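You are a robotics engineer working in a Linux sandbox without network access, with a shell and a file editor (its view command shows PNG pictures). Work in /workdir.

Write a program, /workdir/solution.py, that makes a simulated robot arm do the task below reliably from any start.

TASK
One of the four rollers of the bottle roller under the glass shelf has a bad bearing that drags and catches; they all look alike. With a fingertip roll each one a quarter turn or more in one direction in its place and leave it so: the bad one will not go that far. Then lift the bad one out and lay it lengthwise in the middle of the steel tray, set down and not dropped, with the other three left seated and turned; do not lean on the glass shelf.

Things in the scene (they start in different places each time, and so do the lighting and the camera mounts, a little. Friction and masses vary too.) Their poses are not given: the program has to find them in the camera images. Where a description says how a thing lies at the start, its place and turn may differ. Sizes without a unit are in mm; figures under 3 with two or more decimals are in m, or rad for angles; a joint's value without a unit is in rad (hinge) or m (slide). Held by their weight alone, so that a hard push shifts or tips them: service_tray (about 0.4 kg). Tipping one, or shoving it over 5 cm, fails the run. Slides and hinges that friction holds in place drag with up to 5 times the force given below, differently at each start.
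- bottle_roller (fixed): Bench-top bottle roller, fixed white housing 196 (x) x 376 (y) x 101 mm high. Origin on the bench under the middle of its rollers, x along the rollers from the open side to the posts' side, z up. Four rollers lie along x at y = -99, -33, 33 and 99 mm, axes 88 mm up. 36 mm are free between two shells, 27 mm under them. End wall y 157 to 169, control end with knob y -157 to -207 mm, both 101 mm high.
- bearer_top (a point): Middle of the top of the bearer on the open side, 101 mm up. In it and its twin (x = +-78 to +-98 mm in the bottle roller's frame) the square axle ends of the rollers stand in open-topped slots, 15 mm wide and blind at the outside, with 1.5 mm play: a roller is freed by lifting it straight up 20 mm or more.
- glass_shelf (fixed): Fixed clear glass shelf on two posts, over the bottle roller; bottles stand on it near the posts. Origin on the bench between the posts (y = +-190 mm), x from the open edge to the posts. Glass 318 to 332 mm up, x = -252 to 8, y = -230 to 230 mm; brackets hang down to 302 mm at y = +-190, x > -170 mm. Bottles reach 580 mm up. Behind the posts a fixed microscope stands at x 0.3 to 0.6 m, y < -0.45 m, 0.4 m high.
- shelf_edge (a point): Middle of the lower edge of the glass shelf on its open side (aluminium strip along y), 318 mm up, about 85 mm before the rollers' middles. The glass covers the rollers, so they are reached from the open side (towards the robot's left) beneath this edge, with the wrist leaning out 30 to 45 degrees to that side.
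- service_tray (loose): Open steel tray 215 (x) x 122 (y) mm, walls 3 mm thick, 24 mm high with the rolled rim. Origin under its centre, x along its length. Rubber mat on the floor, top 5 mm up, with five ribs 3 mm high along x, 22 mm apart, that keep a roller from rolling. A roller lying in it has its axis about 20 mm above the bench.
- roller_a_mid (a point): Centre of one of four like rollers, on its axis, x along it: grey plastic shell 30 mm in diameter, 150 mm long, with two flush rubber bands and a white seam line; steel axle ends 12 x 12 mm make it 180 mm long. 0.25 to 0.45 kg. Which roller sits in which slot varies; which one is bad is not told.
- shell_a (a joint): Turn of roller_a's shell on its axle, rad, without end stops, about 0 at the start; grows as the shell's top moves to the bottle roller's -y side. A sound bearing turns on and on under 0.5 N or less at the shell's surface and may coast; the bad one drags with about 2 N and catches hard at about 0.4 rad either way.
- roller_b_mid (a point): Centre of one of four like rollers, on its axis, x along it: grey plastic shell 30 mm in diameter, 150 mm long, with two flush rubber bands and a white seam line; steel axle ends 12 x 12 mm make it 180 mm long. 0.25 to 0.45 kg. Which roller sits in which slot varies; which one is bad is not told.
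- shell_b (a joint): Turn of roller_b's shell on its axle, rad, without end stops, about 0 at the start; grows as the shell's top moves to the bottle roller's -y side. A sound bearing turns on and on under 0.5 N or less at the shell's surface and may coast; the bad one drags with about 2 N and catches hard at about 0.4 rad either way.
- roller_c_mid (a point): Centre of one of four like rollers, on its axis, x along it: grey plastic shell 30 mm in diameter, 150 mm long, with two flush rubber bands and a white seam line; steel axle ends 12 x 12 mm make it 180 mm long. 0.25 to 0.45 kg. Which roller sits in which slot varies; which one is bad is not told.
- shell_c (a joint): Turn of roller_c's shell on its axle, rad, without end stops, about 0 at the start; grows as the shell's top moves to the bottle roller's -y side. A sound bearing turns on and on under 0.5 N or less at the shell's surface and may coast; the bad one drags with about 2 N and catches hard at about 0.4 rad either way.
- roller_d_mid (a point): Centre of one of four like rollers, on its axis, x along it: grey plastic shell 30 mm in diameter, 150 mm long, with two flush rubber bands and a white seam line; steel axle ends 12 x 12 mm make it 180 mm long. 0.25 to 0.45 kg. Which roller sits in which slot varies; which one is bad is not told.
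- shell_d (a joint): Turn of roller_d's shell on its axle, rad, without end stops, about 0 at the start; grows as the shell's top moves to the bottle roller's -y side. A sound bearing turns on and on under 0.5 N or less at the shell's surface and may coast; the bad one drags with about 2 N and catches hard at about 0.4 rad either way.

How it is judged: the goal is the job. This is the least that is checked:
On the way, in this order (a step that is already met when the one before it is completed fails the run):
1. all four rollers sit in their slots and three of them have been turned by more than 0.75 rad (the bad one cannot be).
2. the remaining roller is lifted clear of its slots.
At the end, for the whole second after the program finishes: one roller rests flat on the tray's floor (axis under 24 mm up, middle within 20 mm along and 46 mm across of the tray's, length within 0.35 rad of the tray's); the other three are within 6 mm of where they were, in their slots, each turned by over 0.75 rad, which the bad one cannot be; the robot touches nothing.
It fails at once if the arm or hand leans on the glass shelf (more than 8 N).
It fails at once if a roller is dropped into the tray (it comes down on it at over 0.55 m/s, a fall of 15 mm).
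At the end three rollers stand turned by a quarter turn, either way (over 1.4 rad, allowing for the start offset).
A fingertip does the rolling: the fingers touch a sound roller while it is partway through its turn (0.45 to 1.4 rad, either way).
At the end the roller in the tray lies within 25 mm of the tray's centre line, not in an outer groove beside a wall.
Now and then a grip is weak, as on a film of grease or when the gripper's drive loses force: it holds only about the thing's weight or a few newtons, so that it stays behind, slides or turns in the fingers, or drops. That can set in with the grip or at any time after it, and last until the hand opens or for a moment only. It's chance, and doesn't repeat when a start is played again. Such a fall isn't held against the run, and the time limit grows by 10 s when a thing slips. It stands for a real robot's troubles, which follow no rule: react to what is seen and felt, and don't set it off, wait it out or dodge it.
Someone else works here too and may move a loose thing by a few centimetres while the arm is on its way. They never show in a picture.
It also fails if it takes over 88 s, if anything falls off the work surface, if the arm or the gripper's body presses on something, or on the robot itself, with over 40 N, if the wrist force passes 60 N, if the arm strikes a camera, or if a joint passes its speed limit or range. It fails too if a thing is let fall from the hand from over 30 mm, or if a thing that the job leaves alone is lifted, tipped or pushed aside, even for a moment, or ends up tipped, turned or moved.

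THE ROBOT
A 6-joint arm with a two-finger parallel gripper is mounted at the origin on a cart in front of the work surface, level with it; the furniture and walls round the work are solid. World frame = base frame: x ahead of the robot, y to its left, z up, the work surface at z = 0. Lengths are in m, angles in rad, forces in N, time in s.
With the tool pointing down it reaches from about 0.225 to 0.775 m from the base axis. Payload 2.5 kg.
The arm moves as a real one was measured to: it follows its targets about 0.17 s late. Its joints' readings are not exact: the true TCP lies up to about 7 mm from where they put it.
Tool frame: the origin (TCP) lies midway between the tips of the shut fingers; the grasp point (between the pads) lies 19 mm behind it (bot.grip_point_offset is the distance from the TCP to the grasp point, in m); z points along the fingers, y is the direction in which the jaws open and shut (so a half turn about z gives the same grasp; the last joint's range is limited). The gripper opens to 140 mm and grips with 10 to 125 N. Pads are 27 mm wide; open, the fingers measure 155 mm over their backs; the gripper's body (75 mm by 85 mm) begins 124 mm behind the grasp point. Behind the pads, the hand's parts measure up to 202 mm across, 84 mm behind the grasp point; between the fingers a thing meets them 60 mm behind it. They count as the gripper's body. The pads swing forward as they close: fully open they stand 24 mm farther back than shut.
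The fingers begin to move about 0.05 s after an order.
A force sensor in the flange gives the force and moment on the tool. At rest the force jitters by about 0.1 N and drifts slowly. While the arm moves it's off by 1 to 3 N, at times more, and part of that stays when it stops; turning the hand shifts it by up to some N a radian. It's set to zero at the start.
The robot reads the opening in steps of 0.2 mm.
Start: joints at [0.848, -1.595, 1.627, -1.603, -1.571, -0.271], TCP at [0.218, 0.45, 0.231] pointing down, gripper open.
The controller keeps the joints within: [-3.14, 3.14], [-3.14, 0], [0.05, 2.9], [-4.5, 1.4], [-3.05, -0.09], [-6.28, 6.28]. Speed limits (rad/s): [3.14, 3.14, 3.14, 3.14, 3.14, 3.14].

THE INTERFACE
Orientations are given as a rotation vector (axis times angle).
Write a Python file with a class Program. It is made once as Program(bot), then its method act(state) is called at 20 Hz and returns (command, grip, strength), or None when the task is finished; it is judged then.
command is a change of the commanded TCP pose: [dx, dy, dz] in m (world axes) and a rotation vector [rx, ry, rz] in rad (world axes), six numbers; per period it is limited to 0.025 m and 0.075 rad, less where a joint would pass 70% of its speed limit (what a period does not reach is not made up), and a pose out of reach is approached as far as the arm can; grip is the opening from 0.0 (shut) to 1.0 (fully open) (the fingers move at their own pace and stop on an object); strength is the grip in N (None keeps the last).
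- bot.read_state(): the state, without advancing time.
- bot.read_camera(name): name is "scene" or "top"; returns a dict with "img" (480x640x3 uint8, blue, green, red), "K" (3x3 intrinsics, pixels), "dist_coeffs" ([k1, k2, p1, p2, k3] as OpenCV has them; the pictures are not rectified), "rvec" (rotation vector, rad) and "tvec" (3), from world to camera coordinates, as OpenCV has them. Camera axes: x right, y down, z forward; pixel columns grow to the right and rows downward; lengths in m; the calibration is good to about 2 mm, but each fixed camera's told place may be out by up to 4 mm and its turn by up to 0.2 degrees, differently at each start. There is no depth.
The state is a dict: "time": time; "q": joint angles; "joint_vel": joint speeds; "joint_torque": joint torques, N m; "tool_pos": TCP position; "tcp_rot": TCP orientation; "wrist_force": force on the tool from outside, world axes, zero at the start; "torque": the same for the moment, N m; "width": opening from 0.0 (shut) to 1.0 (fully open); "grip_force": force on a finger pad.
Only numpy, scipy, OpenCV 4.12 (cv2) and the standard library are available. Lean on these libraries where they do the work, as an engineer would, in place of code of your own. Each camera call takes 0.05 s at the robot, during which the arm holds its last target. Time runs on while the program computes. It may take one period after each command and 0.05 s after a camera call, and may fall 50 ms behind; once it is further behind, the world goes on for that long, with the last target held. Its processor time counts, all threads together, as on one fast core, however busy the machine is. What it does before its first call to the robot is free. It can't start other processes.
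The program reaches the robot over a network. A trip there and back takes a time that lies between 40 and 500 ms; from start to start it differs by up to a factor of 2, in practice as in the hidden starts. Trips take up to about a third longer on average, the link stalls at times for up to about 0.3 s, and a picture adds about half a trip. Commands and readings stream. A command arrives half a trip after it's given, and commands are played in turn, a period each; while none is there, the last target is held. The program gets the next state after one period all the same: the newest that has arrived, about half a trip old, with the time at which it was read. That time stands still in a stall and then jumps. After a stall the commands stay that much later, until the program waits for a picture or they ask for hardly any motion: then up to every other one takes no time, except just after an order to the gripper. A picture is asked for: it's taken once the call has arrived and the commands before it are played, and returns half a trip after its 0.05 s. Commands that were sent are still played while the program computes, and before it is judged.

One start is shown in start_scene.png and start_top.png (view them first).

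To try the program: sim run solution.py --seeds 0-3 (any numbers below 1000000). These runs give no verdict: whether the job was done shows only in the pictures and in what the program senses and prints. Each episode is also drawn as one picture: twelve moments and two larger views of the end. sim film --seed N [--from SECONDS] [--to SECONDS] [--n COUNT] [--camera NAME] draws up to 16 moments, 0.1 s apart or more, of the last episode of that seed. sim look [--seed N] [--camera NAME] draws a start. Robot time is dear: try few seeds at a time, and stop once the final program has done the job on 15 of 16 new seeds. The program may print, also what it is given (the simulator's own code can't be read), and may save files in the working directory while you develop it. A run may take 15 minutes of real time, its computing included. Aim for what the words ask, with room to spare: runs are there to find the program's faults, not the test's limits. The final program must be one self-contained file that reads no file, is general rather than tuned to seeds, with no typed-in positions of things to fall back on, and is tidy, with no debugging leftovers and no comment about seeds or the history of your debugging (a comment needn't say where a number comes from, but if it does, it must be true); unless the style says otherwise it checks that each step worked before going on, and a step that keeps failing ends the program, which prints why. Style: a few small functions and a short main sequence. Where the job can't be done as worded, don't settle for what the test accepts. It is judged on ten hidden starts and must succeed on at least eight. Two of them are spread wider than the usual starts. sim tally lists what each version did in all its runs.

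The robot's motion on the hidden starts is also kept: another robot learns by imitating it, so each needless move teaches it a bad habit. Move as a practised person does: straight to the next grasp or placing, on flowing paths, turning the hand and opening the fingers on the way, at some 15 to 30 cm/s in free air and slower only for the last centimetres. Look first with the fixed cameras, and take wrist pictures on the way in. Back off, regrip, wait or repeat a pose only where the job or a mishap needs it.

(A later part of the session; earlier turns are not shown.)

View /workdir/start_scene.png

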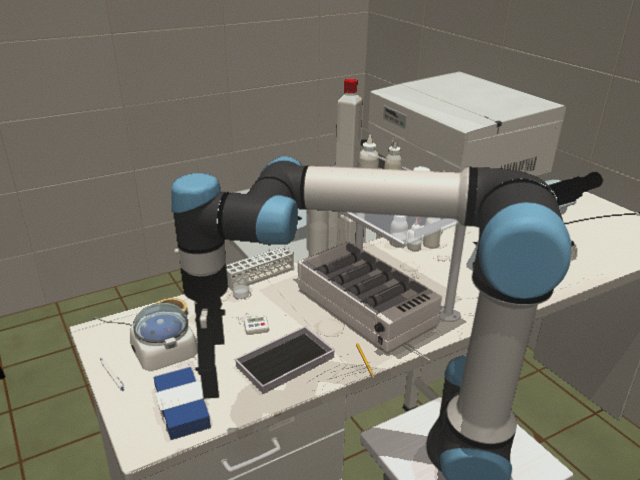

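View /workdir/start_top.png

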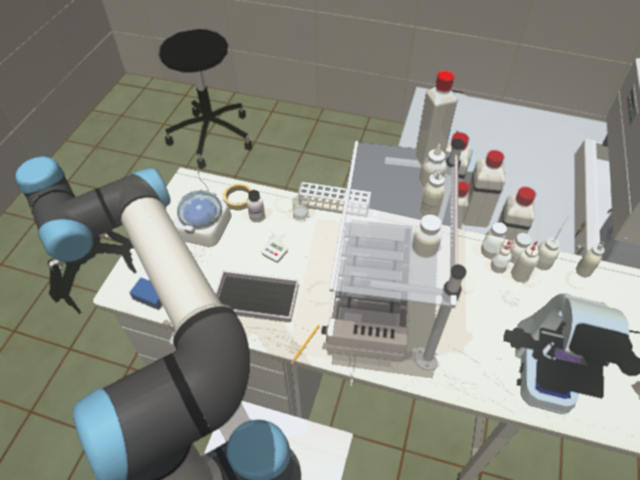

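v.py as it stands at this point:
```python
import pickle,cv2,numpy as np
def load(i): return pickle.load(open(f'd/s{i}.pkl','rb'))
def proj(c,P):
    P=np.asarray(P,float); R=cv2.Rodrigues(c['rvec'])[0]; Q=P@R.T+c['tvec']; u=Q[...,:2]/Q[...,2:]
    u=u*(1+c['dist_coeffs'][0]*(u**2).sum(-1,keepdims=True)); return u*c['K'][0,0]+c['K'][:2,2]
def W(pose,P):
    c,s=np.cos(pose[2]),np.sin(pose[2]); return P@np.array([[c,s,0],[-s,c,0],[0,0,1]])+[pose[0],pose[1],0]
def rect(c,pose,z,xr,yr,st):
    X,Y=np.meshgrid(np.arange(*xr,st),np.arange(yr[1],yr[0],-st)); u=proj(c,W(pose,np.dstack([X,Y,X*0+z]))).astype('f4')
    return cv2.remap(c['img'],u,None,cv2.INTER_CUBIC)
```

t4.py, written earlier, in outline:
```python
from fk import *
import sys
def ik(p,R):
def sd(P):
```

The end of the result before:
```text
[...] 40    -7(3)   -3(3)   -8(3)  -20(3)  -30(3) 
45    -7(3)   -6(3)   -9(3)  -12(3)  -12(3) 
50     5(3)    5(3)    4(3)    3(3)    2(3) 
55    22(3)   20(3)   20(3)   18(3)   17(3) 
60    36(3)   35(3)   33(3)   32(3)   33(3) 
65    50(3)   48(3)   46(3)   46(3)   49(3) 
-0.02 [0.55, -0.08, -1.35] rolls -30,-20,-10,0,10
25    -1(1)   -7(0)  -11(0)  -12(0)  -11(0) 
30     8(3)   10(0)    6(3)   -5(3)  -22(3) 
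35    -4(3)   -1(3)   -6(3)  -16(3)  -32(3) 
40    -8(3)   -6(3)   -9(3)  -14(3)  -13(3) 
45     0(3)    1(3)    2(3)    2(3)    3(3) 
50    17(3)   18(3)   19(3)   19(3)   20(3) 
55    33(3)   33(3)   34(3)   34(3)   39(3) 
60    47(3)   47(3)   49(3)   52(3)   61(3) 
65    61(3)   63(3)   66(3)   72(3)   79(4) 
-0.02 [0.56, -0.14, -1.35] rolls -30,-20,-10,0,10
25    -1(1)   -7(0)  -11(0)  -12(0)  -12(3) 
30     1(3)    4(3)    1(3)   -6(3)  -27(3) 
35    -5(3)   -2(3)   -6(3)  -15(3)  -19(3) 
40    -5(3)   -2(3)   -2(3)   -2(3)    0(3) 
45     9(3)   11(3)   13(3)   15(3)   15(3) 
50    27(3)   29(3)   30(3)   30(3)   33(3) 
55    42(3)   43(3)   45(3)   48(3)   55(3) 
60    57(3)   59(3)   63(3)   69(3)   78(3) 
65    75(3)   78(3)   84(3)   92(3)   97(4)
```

```bash
cd /workdir; cat > t6.py <<'E'
from v import *
from t4 import *
P=np.load('d/poses.npy');T=[]
for i in (5,):
  d=load(i)
  for j,k in enumerate(('scene','top')):
    c=d[k];S=2.5;im=cv2.resize(c['img'],None,fx=S,fy=S,interpolation=cv2.INTER_CUBIC);pp=lambda p:tuple(((proj(c,p)+.5)*S).astype(int).tolist())
    for a,b,r in ik(np.array([.2183,.4498,.2312]),Ro.from_rotvec([2.66254949,1.66745243,0]).as_matrix()):
        cv2.line(im,pp(a),pp(b),(0,0,255),1)
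        for p in(a,b): cv2.circle(im,pp(p),int(r*S*c['K'][0,0]/(cv2.Rodrigues(c['rvec'])[0]@p+c['tvec'])[2]),(0,255,0),1)
    Q=W(P[i,j],np.array([[-.085,-.23,.318],[-.085,.23,.318],[.175,.23,.318],[.175,-.23,.318]]))
    for m in range(4): cv2.line(im,pp(Q[m]),pp(Q[m-1]),(255,0,255),1)
    T.append(im[300:1100])
cv2.imwrite('pics/z.png',np.vstack(T))
E
python3 t6.py
```

View /workdir/pics/z.png

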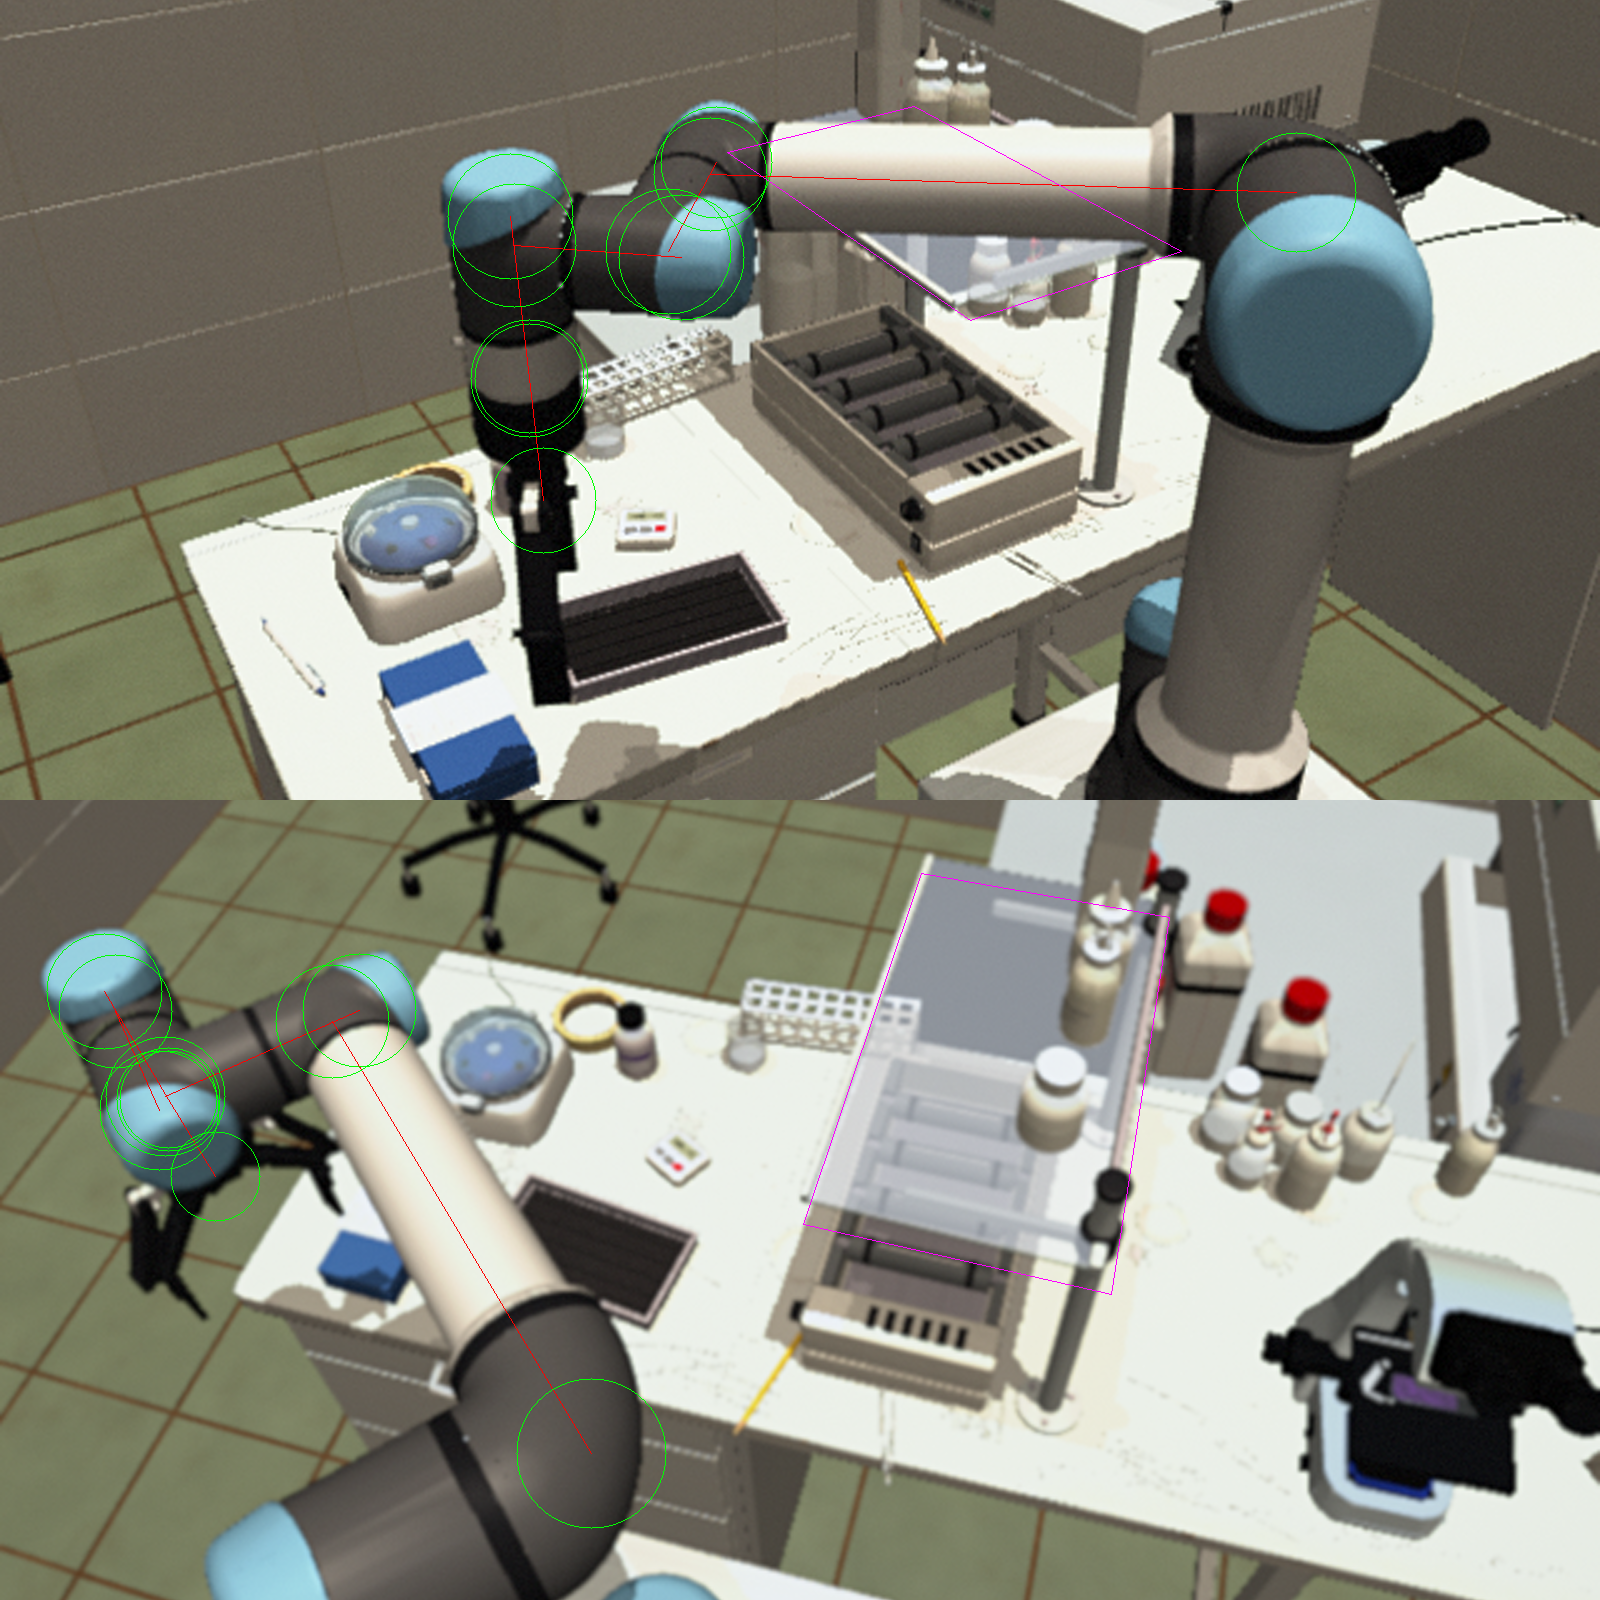

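```bash
cd /workdir; cat > t7.py <<'E'
from v import *
P=np.load('d/poses.npy');T=[]
for i in range(16):
    d=load(i);im=rect(d['top'],P[i,1],.325,(-.15,.22),(-.27,.3),.001)
    cv2.rectangle(im,(65,70),(325,530),(255,0,255),1);T.append(im)
cv2.imwrite('pics/z.png',np.vstack([np.hstack(T[i:i+5]) for i in (0,5,10)]))
E
python3 t7.py
```

View /workdir/pics/z.png

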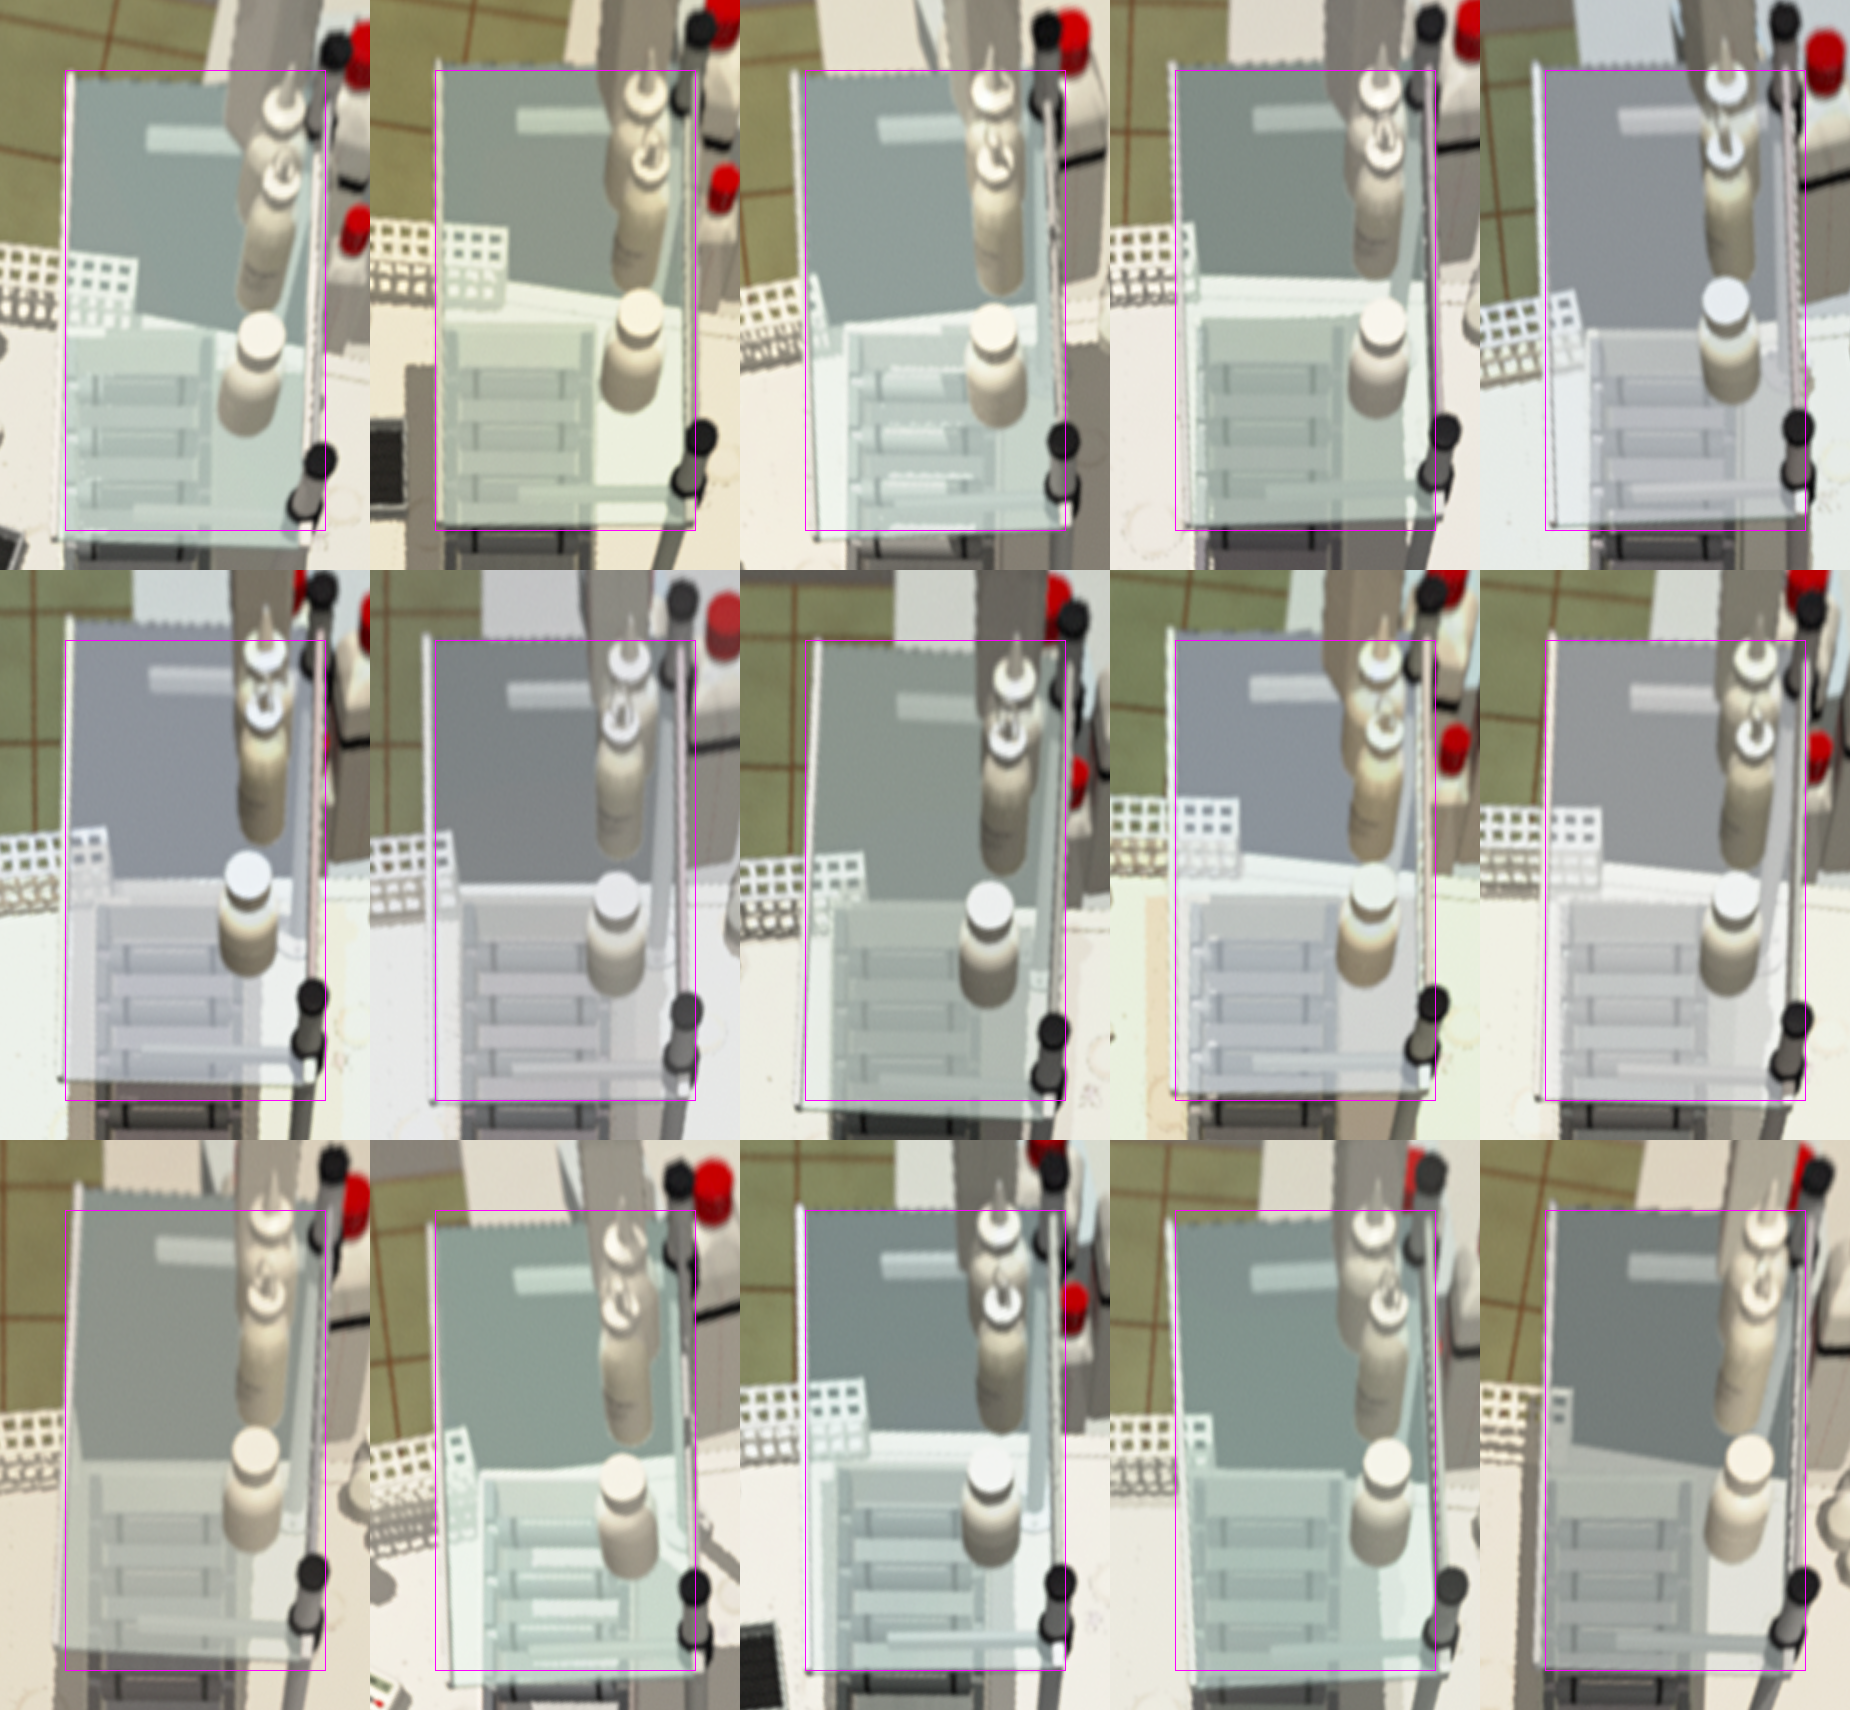

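```bash
cd /workdir; cat > t8.py <<'E'
from v import *
from scipy.ndimage import map_coordinates as mc
P=np.load('d/poses.npy');T=[]
def lg(c): return np.log(cv2.GaussianBlur(cv2.cvtColor(c['img'],cv2.COLOR_BGR2GRAY).astype('f4'),(0,0),.6)+8)
def samp(c,P):
    u=proj(c,P); return mc(c['L'],[u[...,1],u[...,0]],order=1)
lt=[];dk=[]
for y in np.linspace(0.04,.225,20):
    for s in(-1,1): lt.append([0,y,.328]);dk.append([s*.008,y,.328])
for x in np.linspace(.02,.2,15): lt.append([x,-.225,.325]);dk.append([x,-.237,.325])
for y in(-.19,.19):
    for a in np.arange(0,6.28,.5): dk.append([.252+.009*np.cos(a),y+.009*np.sin(a),.39]);lt.append([.252+.022*np.cos(a),y+.022*np.sin(a),.39])
lt=np.array(lt);dk=np.array(dk);avg=0;av2=0;out=[]
for i in range(16):
    d=load(i);c=d['top'];c['L']=lg(c);h=P[i,1];best=(-9,)
    X,Y=np.meshgrid(np.arange(-.11,-.06,.0015),np.arange(-.04,.04,.002)); G=W(h,np.stack([X.ravel(),Y.ravel(),0*X.ravel()],1))
    for a in np.arange(-.09,.09,.005):
        s=np.clip(samp(c,W((0,0,a+h[2]),lt)+G[:,None])-samp(c,W((0,0,a+h[2]),dk)+G[:,None]),-.5,.5).mean(1);j=s.argmax()
        if s[j]>best[0]:best=(s[j],X.ravel()[j],Y.ravel()[j],a,*G[j,:2],a+h[2])
    print(np.round(best,3));out.append(best[1:4]);avg=avg+rect(c,best[4:],.328,(-.05,.35),(-.3,.35),.0007)/16.
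    av2=av2+rect(d['scene'],np.array(best[4:])+P[i,0]-h,.328,(-.05,.35),(-.3,.35),.0007)/16.
np.save('d/shelf.npy',out)
cv2.imwrite('pics/z.png',np.hstack([avg,av2]))
E
python3 t8.py
cat > t9.py <<'E'
from t4 import *
import t4
P=np.load('d/poses.npy').mean(1);S=np.load('d/shelf.npy')
def clr(i,tilt,roll,xc,d=.010,lift=.035):
    pose=P[i];t=np.radians(tilt);H=Ro.from_rotvec([0,0,pose[2]]).as_matrix();o=np.r_[pose[:2],0]
    Hs=Ro.from_rotvec([0,0,pose[2]+S[i,2]]).as_matrix();os=o+H@[S[i,0],S[i,1],0]+Hs@[.085,0,0]
    Rr=Ro.from_rotvec([np.radians(roll),0,0]).as_matrix()
    R=H@Rr@np.array([[-np.cos(t),0,np.sin(t)],[0,1,0],[-np.sin(t),0,-np.cos(t)]])
    tcp=Rr@[xc+.0135*np.cos(t),0,-d+.0135*np.sin(t)]
    return np.min([[sd((np.linspace(a,b,40)-os)@Hs)-r for a,b,r in ik(o+H@(tcp+[0,y,z]),R)] for y in(-.099,.099) for z in(.088,.088+lift)],0)
if __name__=='__main__':
  for cfg in[(65,0,0),(65,10,0),(65,-10,0),(68,0,0),(65,0,-.01),(60,0,-.015),(60,0,-.025),(55,0,-.03),(30,-15,-.03),(30,-15,-.045),(27,-15,-.055),(30,-20,-.055),(27,0,-.055)]:
    print(cfg,' '.join('%3d(%d)'%(c.min()*1e3,c.argmin()) for c in[clr(i,*cfg) for i in range(16)]))
E
python3 t9.py
```

View /workdir/pics/z.png

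```text
[ 4.380e-01 -8.900e-02 -6.000e-03 -4.000e-02  5.510e-01  1.000e-03
 -1.411e+00]
[ 3.540e-01 -8.400e-02  1.000e-02 -2.000e-02  5.330e-01 -1.000e-03
 -1.437e+00]
[ 0.405 -0.084 -0.01   0.05   0.581 -0.051 -1.629]
[ 0.4   -0.08   0.004  0.04   0.539 -0.057 -1.501]
[ 0.446 -0.086  0.002  0.03   0.596 -0.038 -1.646]
[ 0.447 -0.086  0.02  -0.03   0.583 -0.025 -1.611]
[ 0.457 -0.092  0.     0.005  0.574 -0.045 -1.567]
[ 0.439 -0.083 -0.008 -0.05   0.585 -0.006 -1.601]
[ 0.429 -0.089  0.008  0.     0.536 -0.005 -1.462]
[ 0.426 -0.087  0.006 -0.05   0.55  -0.015 -1.516]
[ 0.419 -0.083  0.022 -0.05   0.602 -0.058 -1.622]
[ 0.406 -0.08  -0.018  0.045  0.568 -0.038 -1.646]
[ 0.46  -0.086  0.     0.01   0.55  -0.009 -1.551]
[ 0.443 -0.08  -0.016  0.045  0.569 -0.041 -1.449]
[ 0.424 -0.084  0.002 -0.03   0.548 -0.044 -1.429]
[ 0.401 -0.081  0.01   0.04   0.571 -0.012 -1.544]
(65, 0, 0)  48(4)  42(3)  22(3)  46(3)  21(3)  18(3)  28(3)  17(3)  36(3)  30(3)  27(3)  23(3)  24(3)  49(3)  64(3)  28(3)
(65, 10, 0)  52(4)  49(4)  27(4)  57(4)  22(4)  23(3)  35(4)  22(3)  43(4)  39(4)  36(4)  26(4)  29(3)  60(4)  65(4)  34(3)
(65, -10, 0)  40(3)  35(3)  19(3)  39(3)  19(3)  17(3)  24(3)  18(3)  30(3)  24(3)  24(3)  22(3)  23(3)  41(3)  56(3)  25(3)
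(68, 0, 0)  54(4)  53(3)  32(3)  58(3)  28(4)  28(3)  39(3)  27(4)  47(3)  40(4)  39(3)  31(4)  33(3)  62(3)  71(4)  39(3)
(65, 0, -0.01)  52(3)  46(3)  30(3)  52(3)  29(3)  25(3)  34(3)  25(3)  41(3)  34(3)  33(3)  32(3)  31(3)  55(3)  69(3)  36(3)
(60, 0, -0.015)  33(3)  31(3)  19(3)  37(3)  19(3)  14(3)  21(3)  14(3)  27(3)  19(3)  19(3)  22(3)  21(3)  39(3)  49(3)  25(3)
(60, 0, -0.025)  39(3)  38(3)  28(3)  45(3)  28(3)  23(3)  29(3)  23(3)  34(3)  27(3)  27(3)  31(3)  30(3)  47(3)  55(3)  34(3)
(55, 0, -0.03)  25(3)  27(3)  18(3)  34(3)  17(3)  13(3)  19(3)  13(3)  24(3)  16(3)  17(3)  20(3)  20(3)  35(3)  39(3)  23(3)
(30, -15, -0.03)   1(0)   6(0)   0(0)   6(0)   2(0)   4(0)   0(0)   6(0)   3(0)   2(0)   5(0)   4(0)   4(0)   4(0)   5(0)   5(0)
(30, -15, -0.045)  11(3)  14(3)  13(0)  16(3)  15(0)  16(0)  13(0)  19(0)  16(0)  15(0)  18(0)  17(0)  17(0)  16(3)   8(3)  18(0)
(27, -15, -0.055)  12(0)  17(0)  11(0)  17(0)  13(0)  15(0)  11(0)  17(0)  14(0)  13(0)  16(0)  15(0)  15(0)  16(0)  17(0)  16(0)
(30, -20, -0.055)  14(3)  17(3)  23(0)  19(3)  25(0)  24(3)  21(3)  25(3)  19(3)  18(3)  21(3)  28(0)  24(3)  19(3)  12(3)  26(3)
(27, 0, -0.055)   3(3)   6(3)  10(0)   8(3)  11(0)  11(0)   8(0)  13(0)   7(3)   7(3)  11(3)  15(0)  13(0)   7(3)   3(3)  15(0)
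[ WARN:0@25.050] global loadsave.cpp:1063 imwrite_ Unsupported depth image for selected encoder is fallbacked to CV_8U.
```

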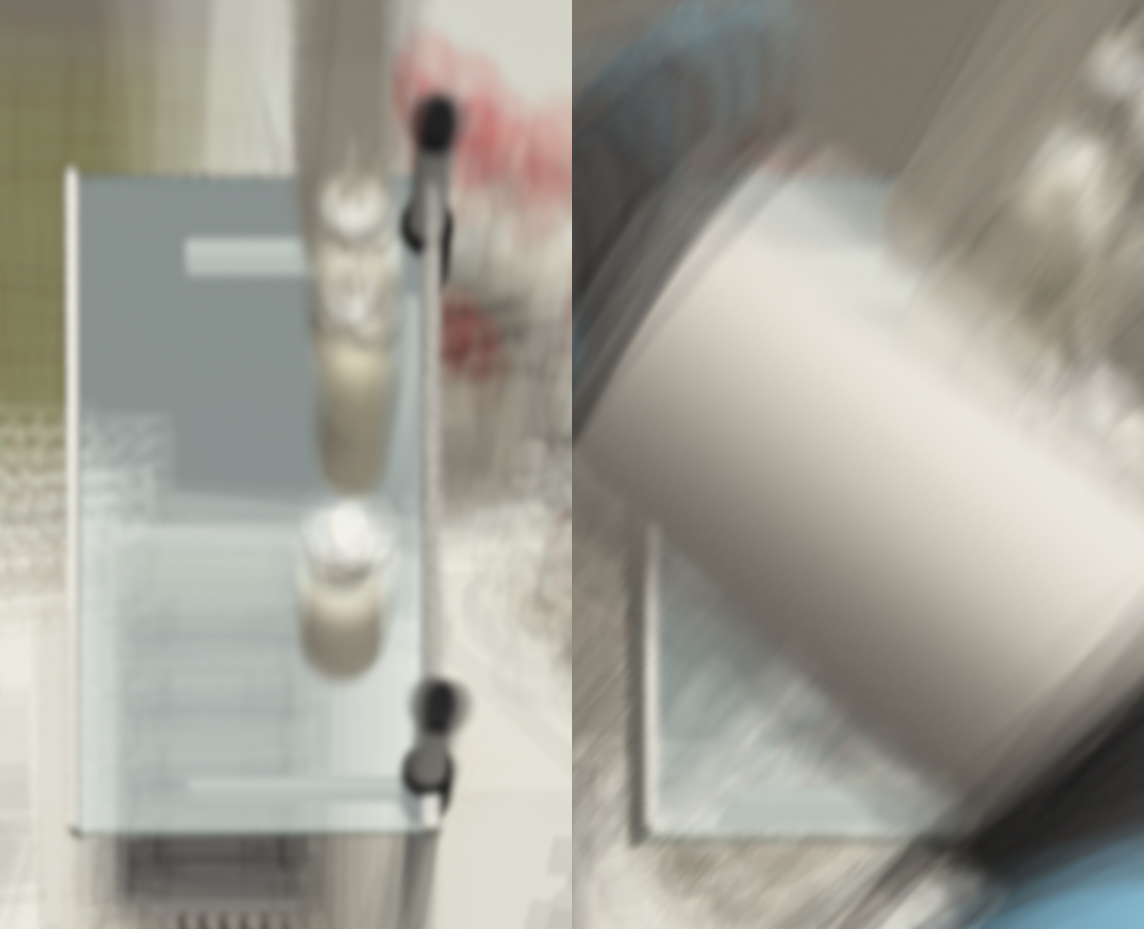

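```bash
cd /workdir; cat > t10.py <<'E'
from v import *
from scipy.ndimage import map_coordinates as mc
def lg(c): return np.log(cv2.GaussianBlur(cv2.cvtColor(c['img'],cv2.COLOR_BGR2GRAY).astype('f4'),(0,0),.6)+8)
rows=[]
for z in(0,.05,.09):
    T=[]
    for k in('scene','top'):
        im=(sum(rect(load(i)[k],(0,0,-np.pi/2),z,(-.7,0.0),(.3,.85),.001).astype('f4') for i in range(16))/16).astype('u1')
        for m in range(0,700,100): cv2.line(im,(m,0),(m,700),(0,255,0),1); cv2.line(im,(0,m+50),(700,m+50),(0,255,0),1)
        T.append(im)
    rows.append(np.hstack(T))
cv2.imwrite('pics/z.png',np.vstack(rows))
E
python3 t10.py
```

View /workdir/pics/z.png

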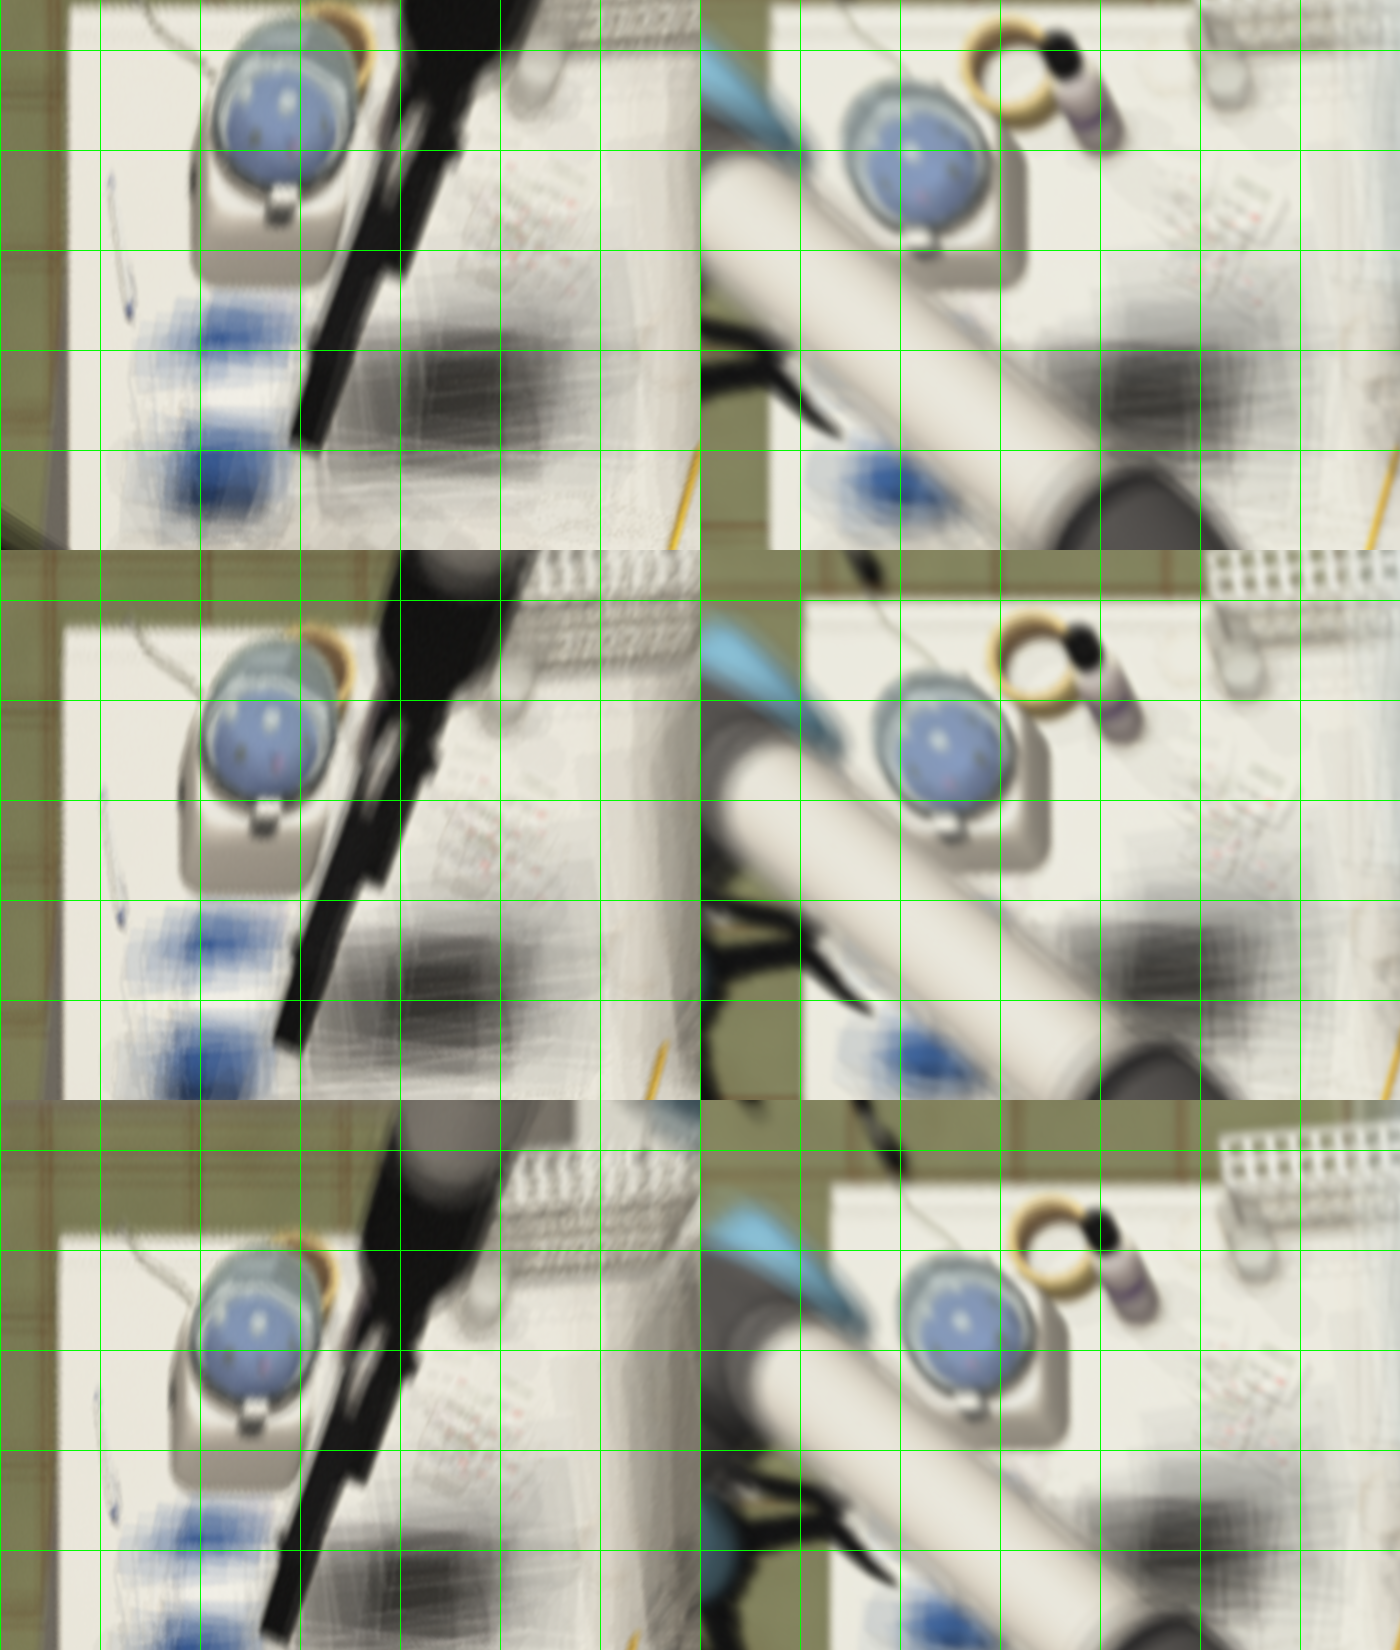

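```bash
cd /workdir; cat > core.py <<'E'
import cv2
import numpy as np
from scipy.spatial.transform import Rotation

DT = 0.05
SLOT_Y = (-0.099, -0.033, 0.033, 0.099)
AXIS_Z, RADIUS, BAND_X = 0.088, 0.015, 0.054

def place(pose, points):
    c, s = np.cos(pose[2]), np.sin(pose[2])
    return np.asarray(points) @ np.array([[c, s, 0], [-s, c, 0], [0, 0, 1]]) + [pose[0], pose[1], 0]

class View:
    def __init__(self, shot):
        grey = cv2.cvtColor(shot["img"], cv2.COLOR_BGR2GRAY).astype(np.float32)
        self.log = np.log(cv2.GaussianBlur(grey, (0, 0), 0.6) + 8)
        self.R, self.t = cv2.Rodrigues(shot["rvec"])[0], shot["tvec"]
        self.K, self.k1 = shot["K"], shot["dist_coeffs"][0]
        self.eye = -self.R.T @ self.t
    def pixels(self, points):
        p = points @ self.R.T + self.t
        u = p[..., :2] / p[..., 2:]
        u = u * (1 + self.k1 * (u ** 2).sum(-1, keepdims=True))
        return (u * self.K.diagonal()[:2] + self.K[:2, 2]).astype(np.float32)
    def at(self, points):
        return cv2.remap(self.log, self.pixels(points), None, cv2.INTER_LINEAR, borderMode=cv2.BORDER_REPLICATE)

def search(view, marks, centre, span, step, turns, cap):
    """Grid search"""
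    dark, light = marks
    reach = np.abs(np.vstack(marks)[:, :2]).max()*1.3
    best=(-9,None)
    gx, gy = np.meshgrid(*(np.arange(-s, s + step / 2, step) for s in span))
    grid = np.c_[gx.ravel() + centre[0], gy.ravel() + centre[1], np.zeros(gx.size)]
    for yaw in centre[2] + turns:
        d, l = (view.at(place((0, 0, yaw), m) + grid[:, None]) for m in marks)
        score = np.clip(l - d, -cap, cap).mean(1)
        i = score.argmax()
        if score[i] > best[0]: best = score[i], np.array([*grid[i, :2], yaw])
    return best

def refine(view, marks, pose, cap, step=0.003, turn=0.015):
    for k in (1, 0.5, .25):
        score, pose = search(view, marks, pose, (3 * k * step,) * 2, k * step, np.arange(-3, 4) * k * turn, cap)
    return score, pose

def vent_marks():
    pairs = []
    for x in -0.032 + 0.018 * np.arange(6):
        for s in (-1, 1):
            pairs += [[(x, y, 0.1015), (x + s * 0.009, y, 0.1015)] for y in (-0.187, -0.172)]
            pairs += [[(x, -0.1795 + s * 0.009, 0.1015), (x, -0.1795 + s * 0.015, 0.1015)]]
    return np.array(pairs).swapaxes(0, 1)

def band_marks(y, z, angles):
    return np.array([[(x + dx, y - RADIUS * np.sin(a), z + RADIUS * np.cos(a)) for dx in (0, s * 0.007)]
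                     for x in (-BAND_X, BAND_X) for a in angles for s in (-1, 1)]).swapaxes(0, 1)

def housing(views):
    vents = vent_marks()
    marks = np.concatenate([vents] + [band_marks(y, AXIS_Z, np.linspace(-0.1, 1.5, 5)) for y in SLOT_Y], axis=1)
    mid=np.array([0.013,-.1795,0])
    s, p = search(views[1], (vents-mid)[:,::3], (0.39, -0.1, -np.pi / 2), (0.12, 0.16), 0.004, np.arange(-0.4, 0.41, 0.1), 1)
    s, p = refine(views[1], vents-mid, p, 1, .002,.03)
    out=[]
    for v in views:
        s,q=search(v,marks-mid,p,(.018,.012),.003,np.arange(-.06,.061,.015),1)
        s,q=refine(v,marks-mid,q,1,.0015,.007)
        out.append((s,np.r_[place(q,-mid)[:2],q[2]]))
    return out

def mat_marks(view, pose):
    eye = place((0, 0, -pose[2]), view.eye - [pose[0], pose[1], 0])
    half = np.array([0.1045, 0.058])
    hidden = -eye[:2] / eye[2] * 0.019
    lo, hi = -half + np.maximum(hidden, 0), half + np.minimum(hidden, 0)
    pairs = []
    for edge, s in ((lo, -1), (hi, 1)):
        pairs += [[(x, edge[1] + s * e, 0.005) for e in (-0.003, 0.003)] for x in np.linspace(lo[0] + .006, hi[0] - .006, 16)]
        pairs += [[(edge[0] + s * e, y, 0.005) for e in (-0.003, 0.003)] for y in np.linspace(lo[1] + .006, hi[1] - .006, 12)]
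    return np.array(pairs).swapaxes(0, 1)
def tray(v,c=(.48,.22,-np.pi/2),span=(.16,.2)):
    m=mat_marks(v,c); wide=np.array([m[0]+2*(m[0]-m[1]),m[1]+.5*(m[1]-m[0])])[:,::2]
    s,p=search(v,wide,c,span,.008,np.arange(-.5,.51,.1),.6)
    return refine(v,mat_marks(v,p),p,.6,.003,.025)
E
cat > t11.py <<'E'
from core import *
import v,time
T=[]
for i in range(16):
    d=v.load(i);t=time.process_time();V=[View(d[k]) for k in('scene','top')]
    h=housing(V);t1=time.process_time();tr=[tray(x) for x in V]
    print(i,*[(round(float(s),2),p.round(4)) for s,p in h+tr],round(t1-t,2),round(time.process_time()-t1,2))
E
OMP_NUM_THREADS=1 python3 t11.py | sed 's/array//g'
```

```text
0 (0.35, ([ 0.5619, -0.0815, -1.3675])) (0.37, ([ 0.5749, -0.0848, -1.371 ])) (0.47, ([ 0.4545,  0.172 , -1.7083])) (0.46, ([ 0.4655,  0.1663, -1.7083])) 0.46 0.73
1 (0.65, ([ 0.5388, -0.0848, -1.4173])) (0.41, ([ 0.5358, -0.0863, -1.4173])) (0.55, ([ 0.544 ,  0.1773, -1.4083])) (0.44, ([ 0.5425,  0.1788, -1.4145])) 0.51 0.67
2 (0.74, ([ 0.5717, -0.1268, -1.6818])) (0.39, ([ 0.5822, -0.136 , -1.6765])) (0.6, ([ 0.459 ,  0.2428, -1.3958])) (0.45, ([ 0.4698,  0.2333, -1.3958])) 0.44 0.67
3 (0.65, ([ 0.5436, -0.1362, -1.5368])) (0.4, ([ 0.538 , -0.1372, -1.5403])) (0.5, ([ 0.4373,  0.3138, -1.6083])) (0.33, ([ 0.44  ,  0.294 , -1.6333])) 0.45 0.48
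4 (0.44, ([ 0.5917, -0.1187, -1.6635])) (0.41, ([ 0.5852, -0.1237, -1.6768])) (0.45, ([ 0.3905,  0.282 , -1.5145])) (0.3, ([ 0.3972,  0.2608, -1.5395])) 0.52 0.67
5 (0.71, ([ 0.5703, -0.1074, -1.5773])) (0.41, ([ 0.5621, -0.1111, -1.579 ])) (0.4, ([ 0.4393,  0.2508, -1.702 ])) (0.4, ([ 0.445 ,  0.2535, -1.7395])) 0.44 0.58
6 (0.46, ([ 0.5813, -0.1379, -1.5733])) (0.27, ([ 0.5749, -0.1373, -1.5715])) (0.42, ([ 0.4168,  0.2885, -1.3395])) (0.18, ([ 0.42  ,  0.2865, -1.3958])) 0.49 0.76
7 (0.38, ([ 0.586 , -0.0882, -1.556 ])) (0.38, ([ 0.5946, -0.0895, -1.5525])) (0.34, ([ 0.4283,  0.2678, -1.5708])) (0.37, ([ 0.443 ,  0.2763, -1.5958])) 0.43 0.52
8 (0.38, ([ 0.5479, -0.0962, -1.4618])) (0.42, ([ 0.5374, -0.0947, -1.4618])) (0.43, ([ 0.4465,  0.2748, -1.4458])) (0.28, ([ 0.4495,  0.26  , -1.477 ])) 0.46 0.73
9 (0.67, ([ 0.5469, -0.0983, -1.466 ])) (0.41, ([ 0.554 , -0.1021, -1.4643])) (0.53, ([ 0.4   ,  0.317 , -1.5083])) (0.18, ([ 0.336 ,  0.2693, -0.9645])) 0.44 0.48
10 (0.41, ([ 0.5811, -0.1403, -1.5713])) (0.29, ([ 0.58  , -0.1409, -1.5723])) (0.47, ([ 0.4793,  0.2188, -1.402 ])) (0.37, ([ 0.48  ,  0.2143, -1.4145])) 0.42 0.67
11 (0.73, ([ 0.5783, -0.1159, -1.6858])) (0.37, ([ 0.5768, -0.1199, -1.6893])) (0.6, ([ 0.3955,  0.2055, -1.7208])) (0.4, ([ 0.3925,  0.2005, -1.7083])) 0.4 0.42
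12 (0.7, ([ 0.5539, -0.0985, -1.5613])) (0.4, ([ 0.5509, -0.0948, -1.5613])) (0.57, ([ 0.5003,  0.189 , -1.4395])) (0.48, ([ 0.5093,  0.188 , -1.4458])) 0.49 0.78
13 (0.59, ([ 0.5901, -0.1216, -1.4938])) (0.23, ([ 0.592 , -0.1199, -1.4948])) (0.59, ([ 0.4283,  0.186 , -1.627 ])) (0.38, ([ 0.4335,  0.183 , -1.627 ])) 0.43 0.54
14 (0.34, ([ 0.5639, -0.1293, -1.3998])) (0.41, ([ 0.5605, -0.1272, -1.3988])) (0.45, ([ 0.44  ,  0.255 , -1.6395])) (0.34, ([ 0.4338,  0.2523, -1.6395])) 0.51 0.61
15 (0.74, ([ 0.5557, -0.0955, -1.5875])) (0.28, ([ 0.5609, -0.0934, -1.584 ])) (0.57, ([ 0.435 ,  0.2458, -1.4645])) (0.26, ([ 0.4378,  0.2473, -1.427 ])) 0.31 0.4
```

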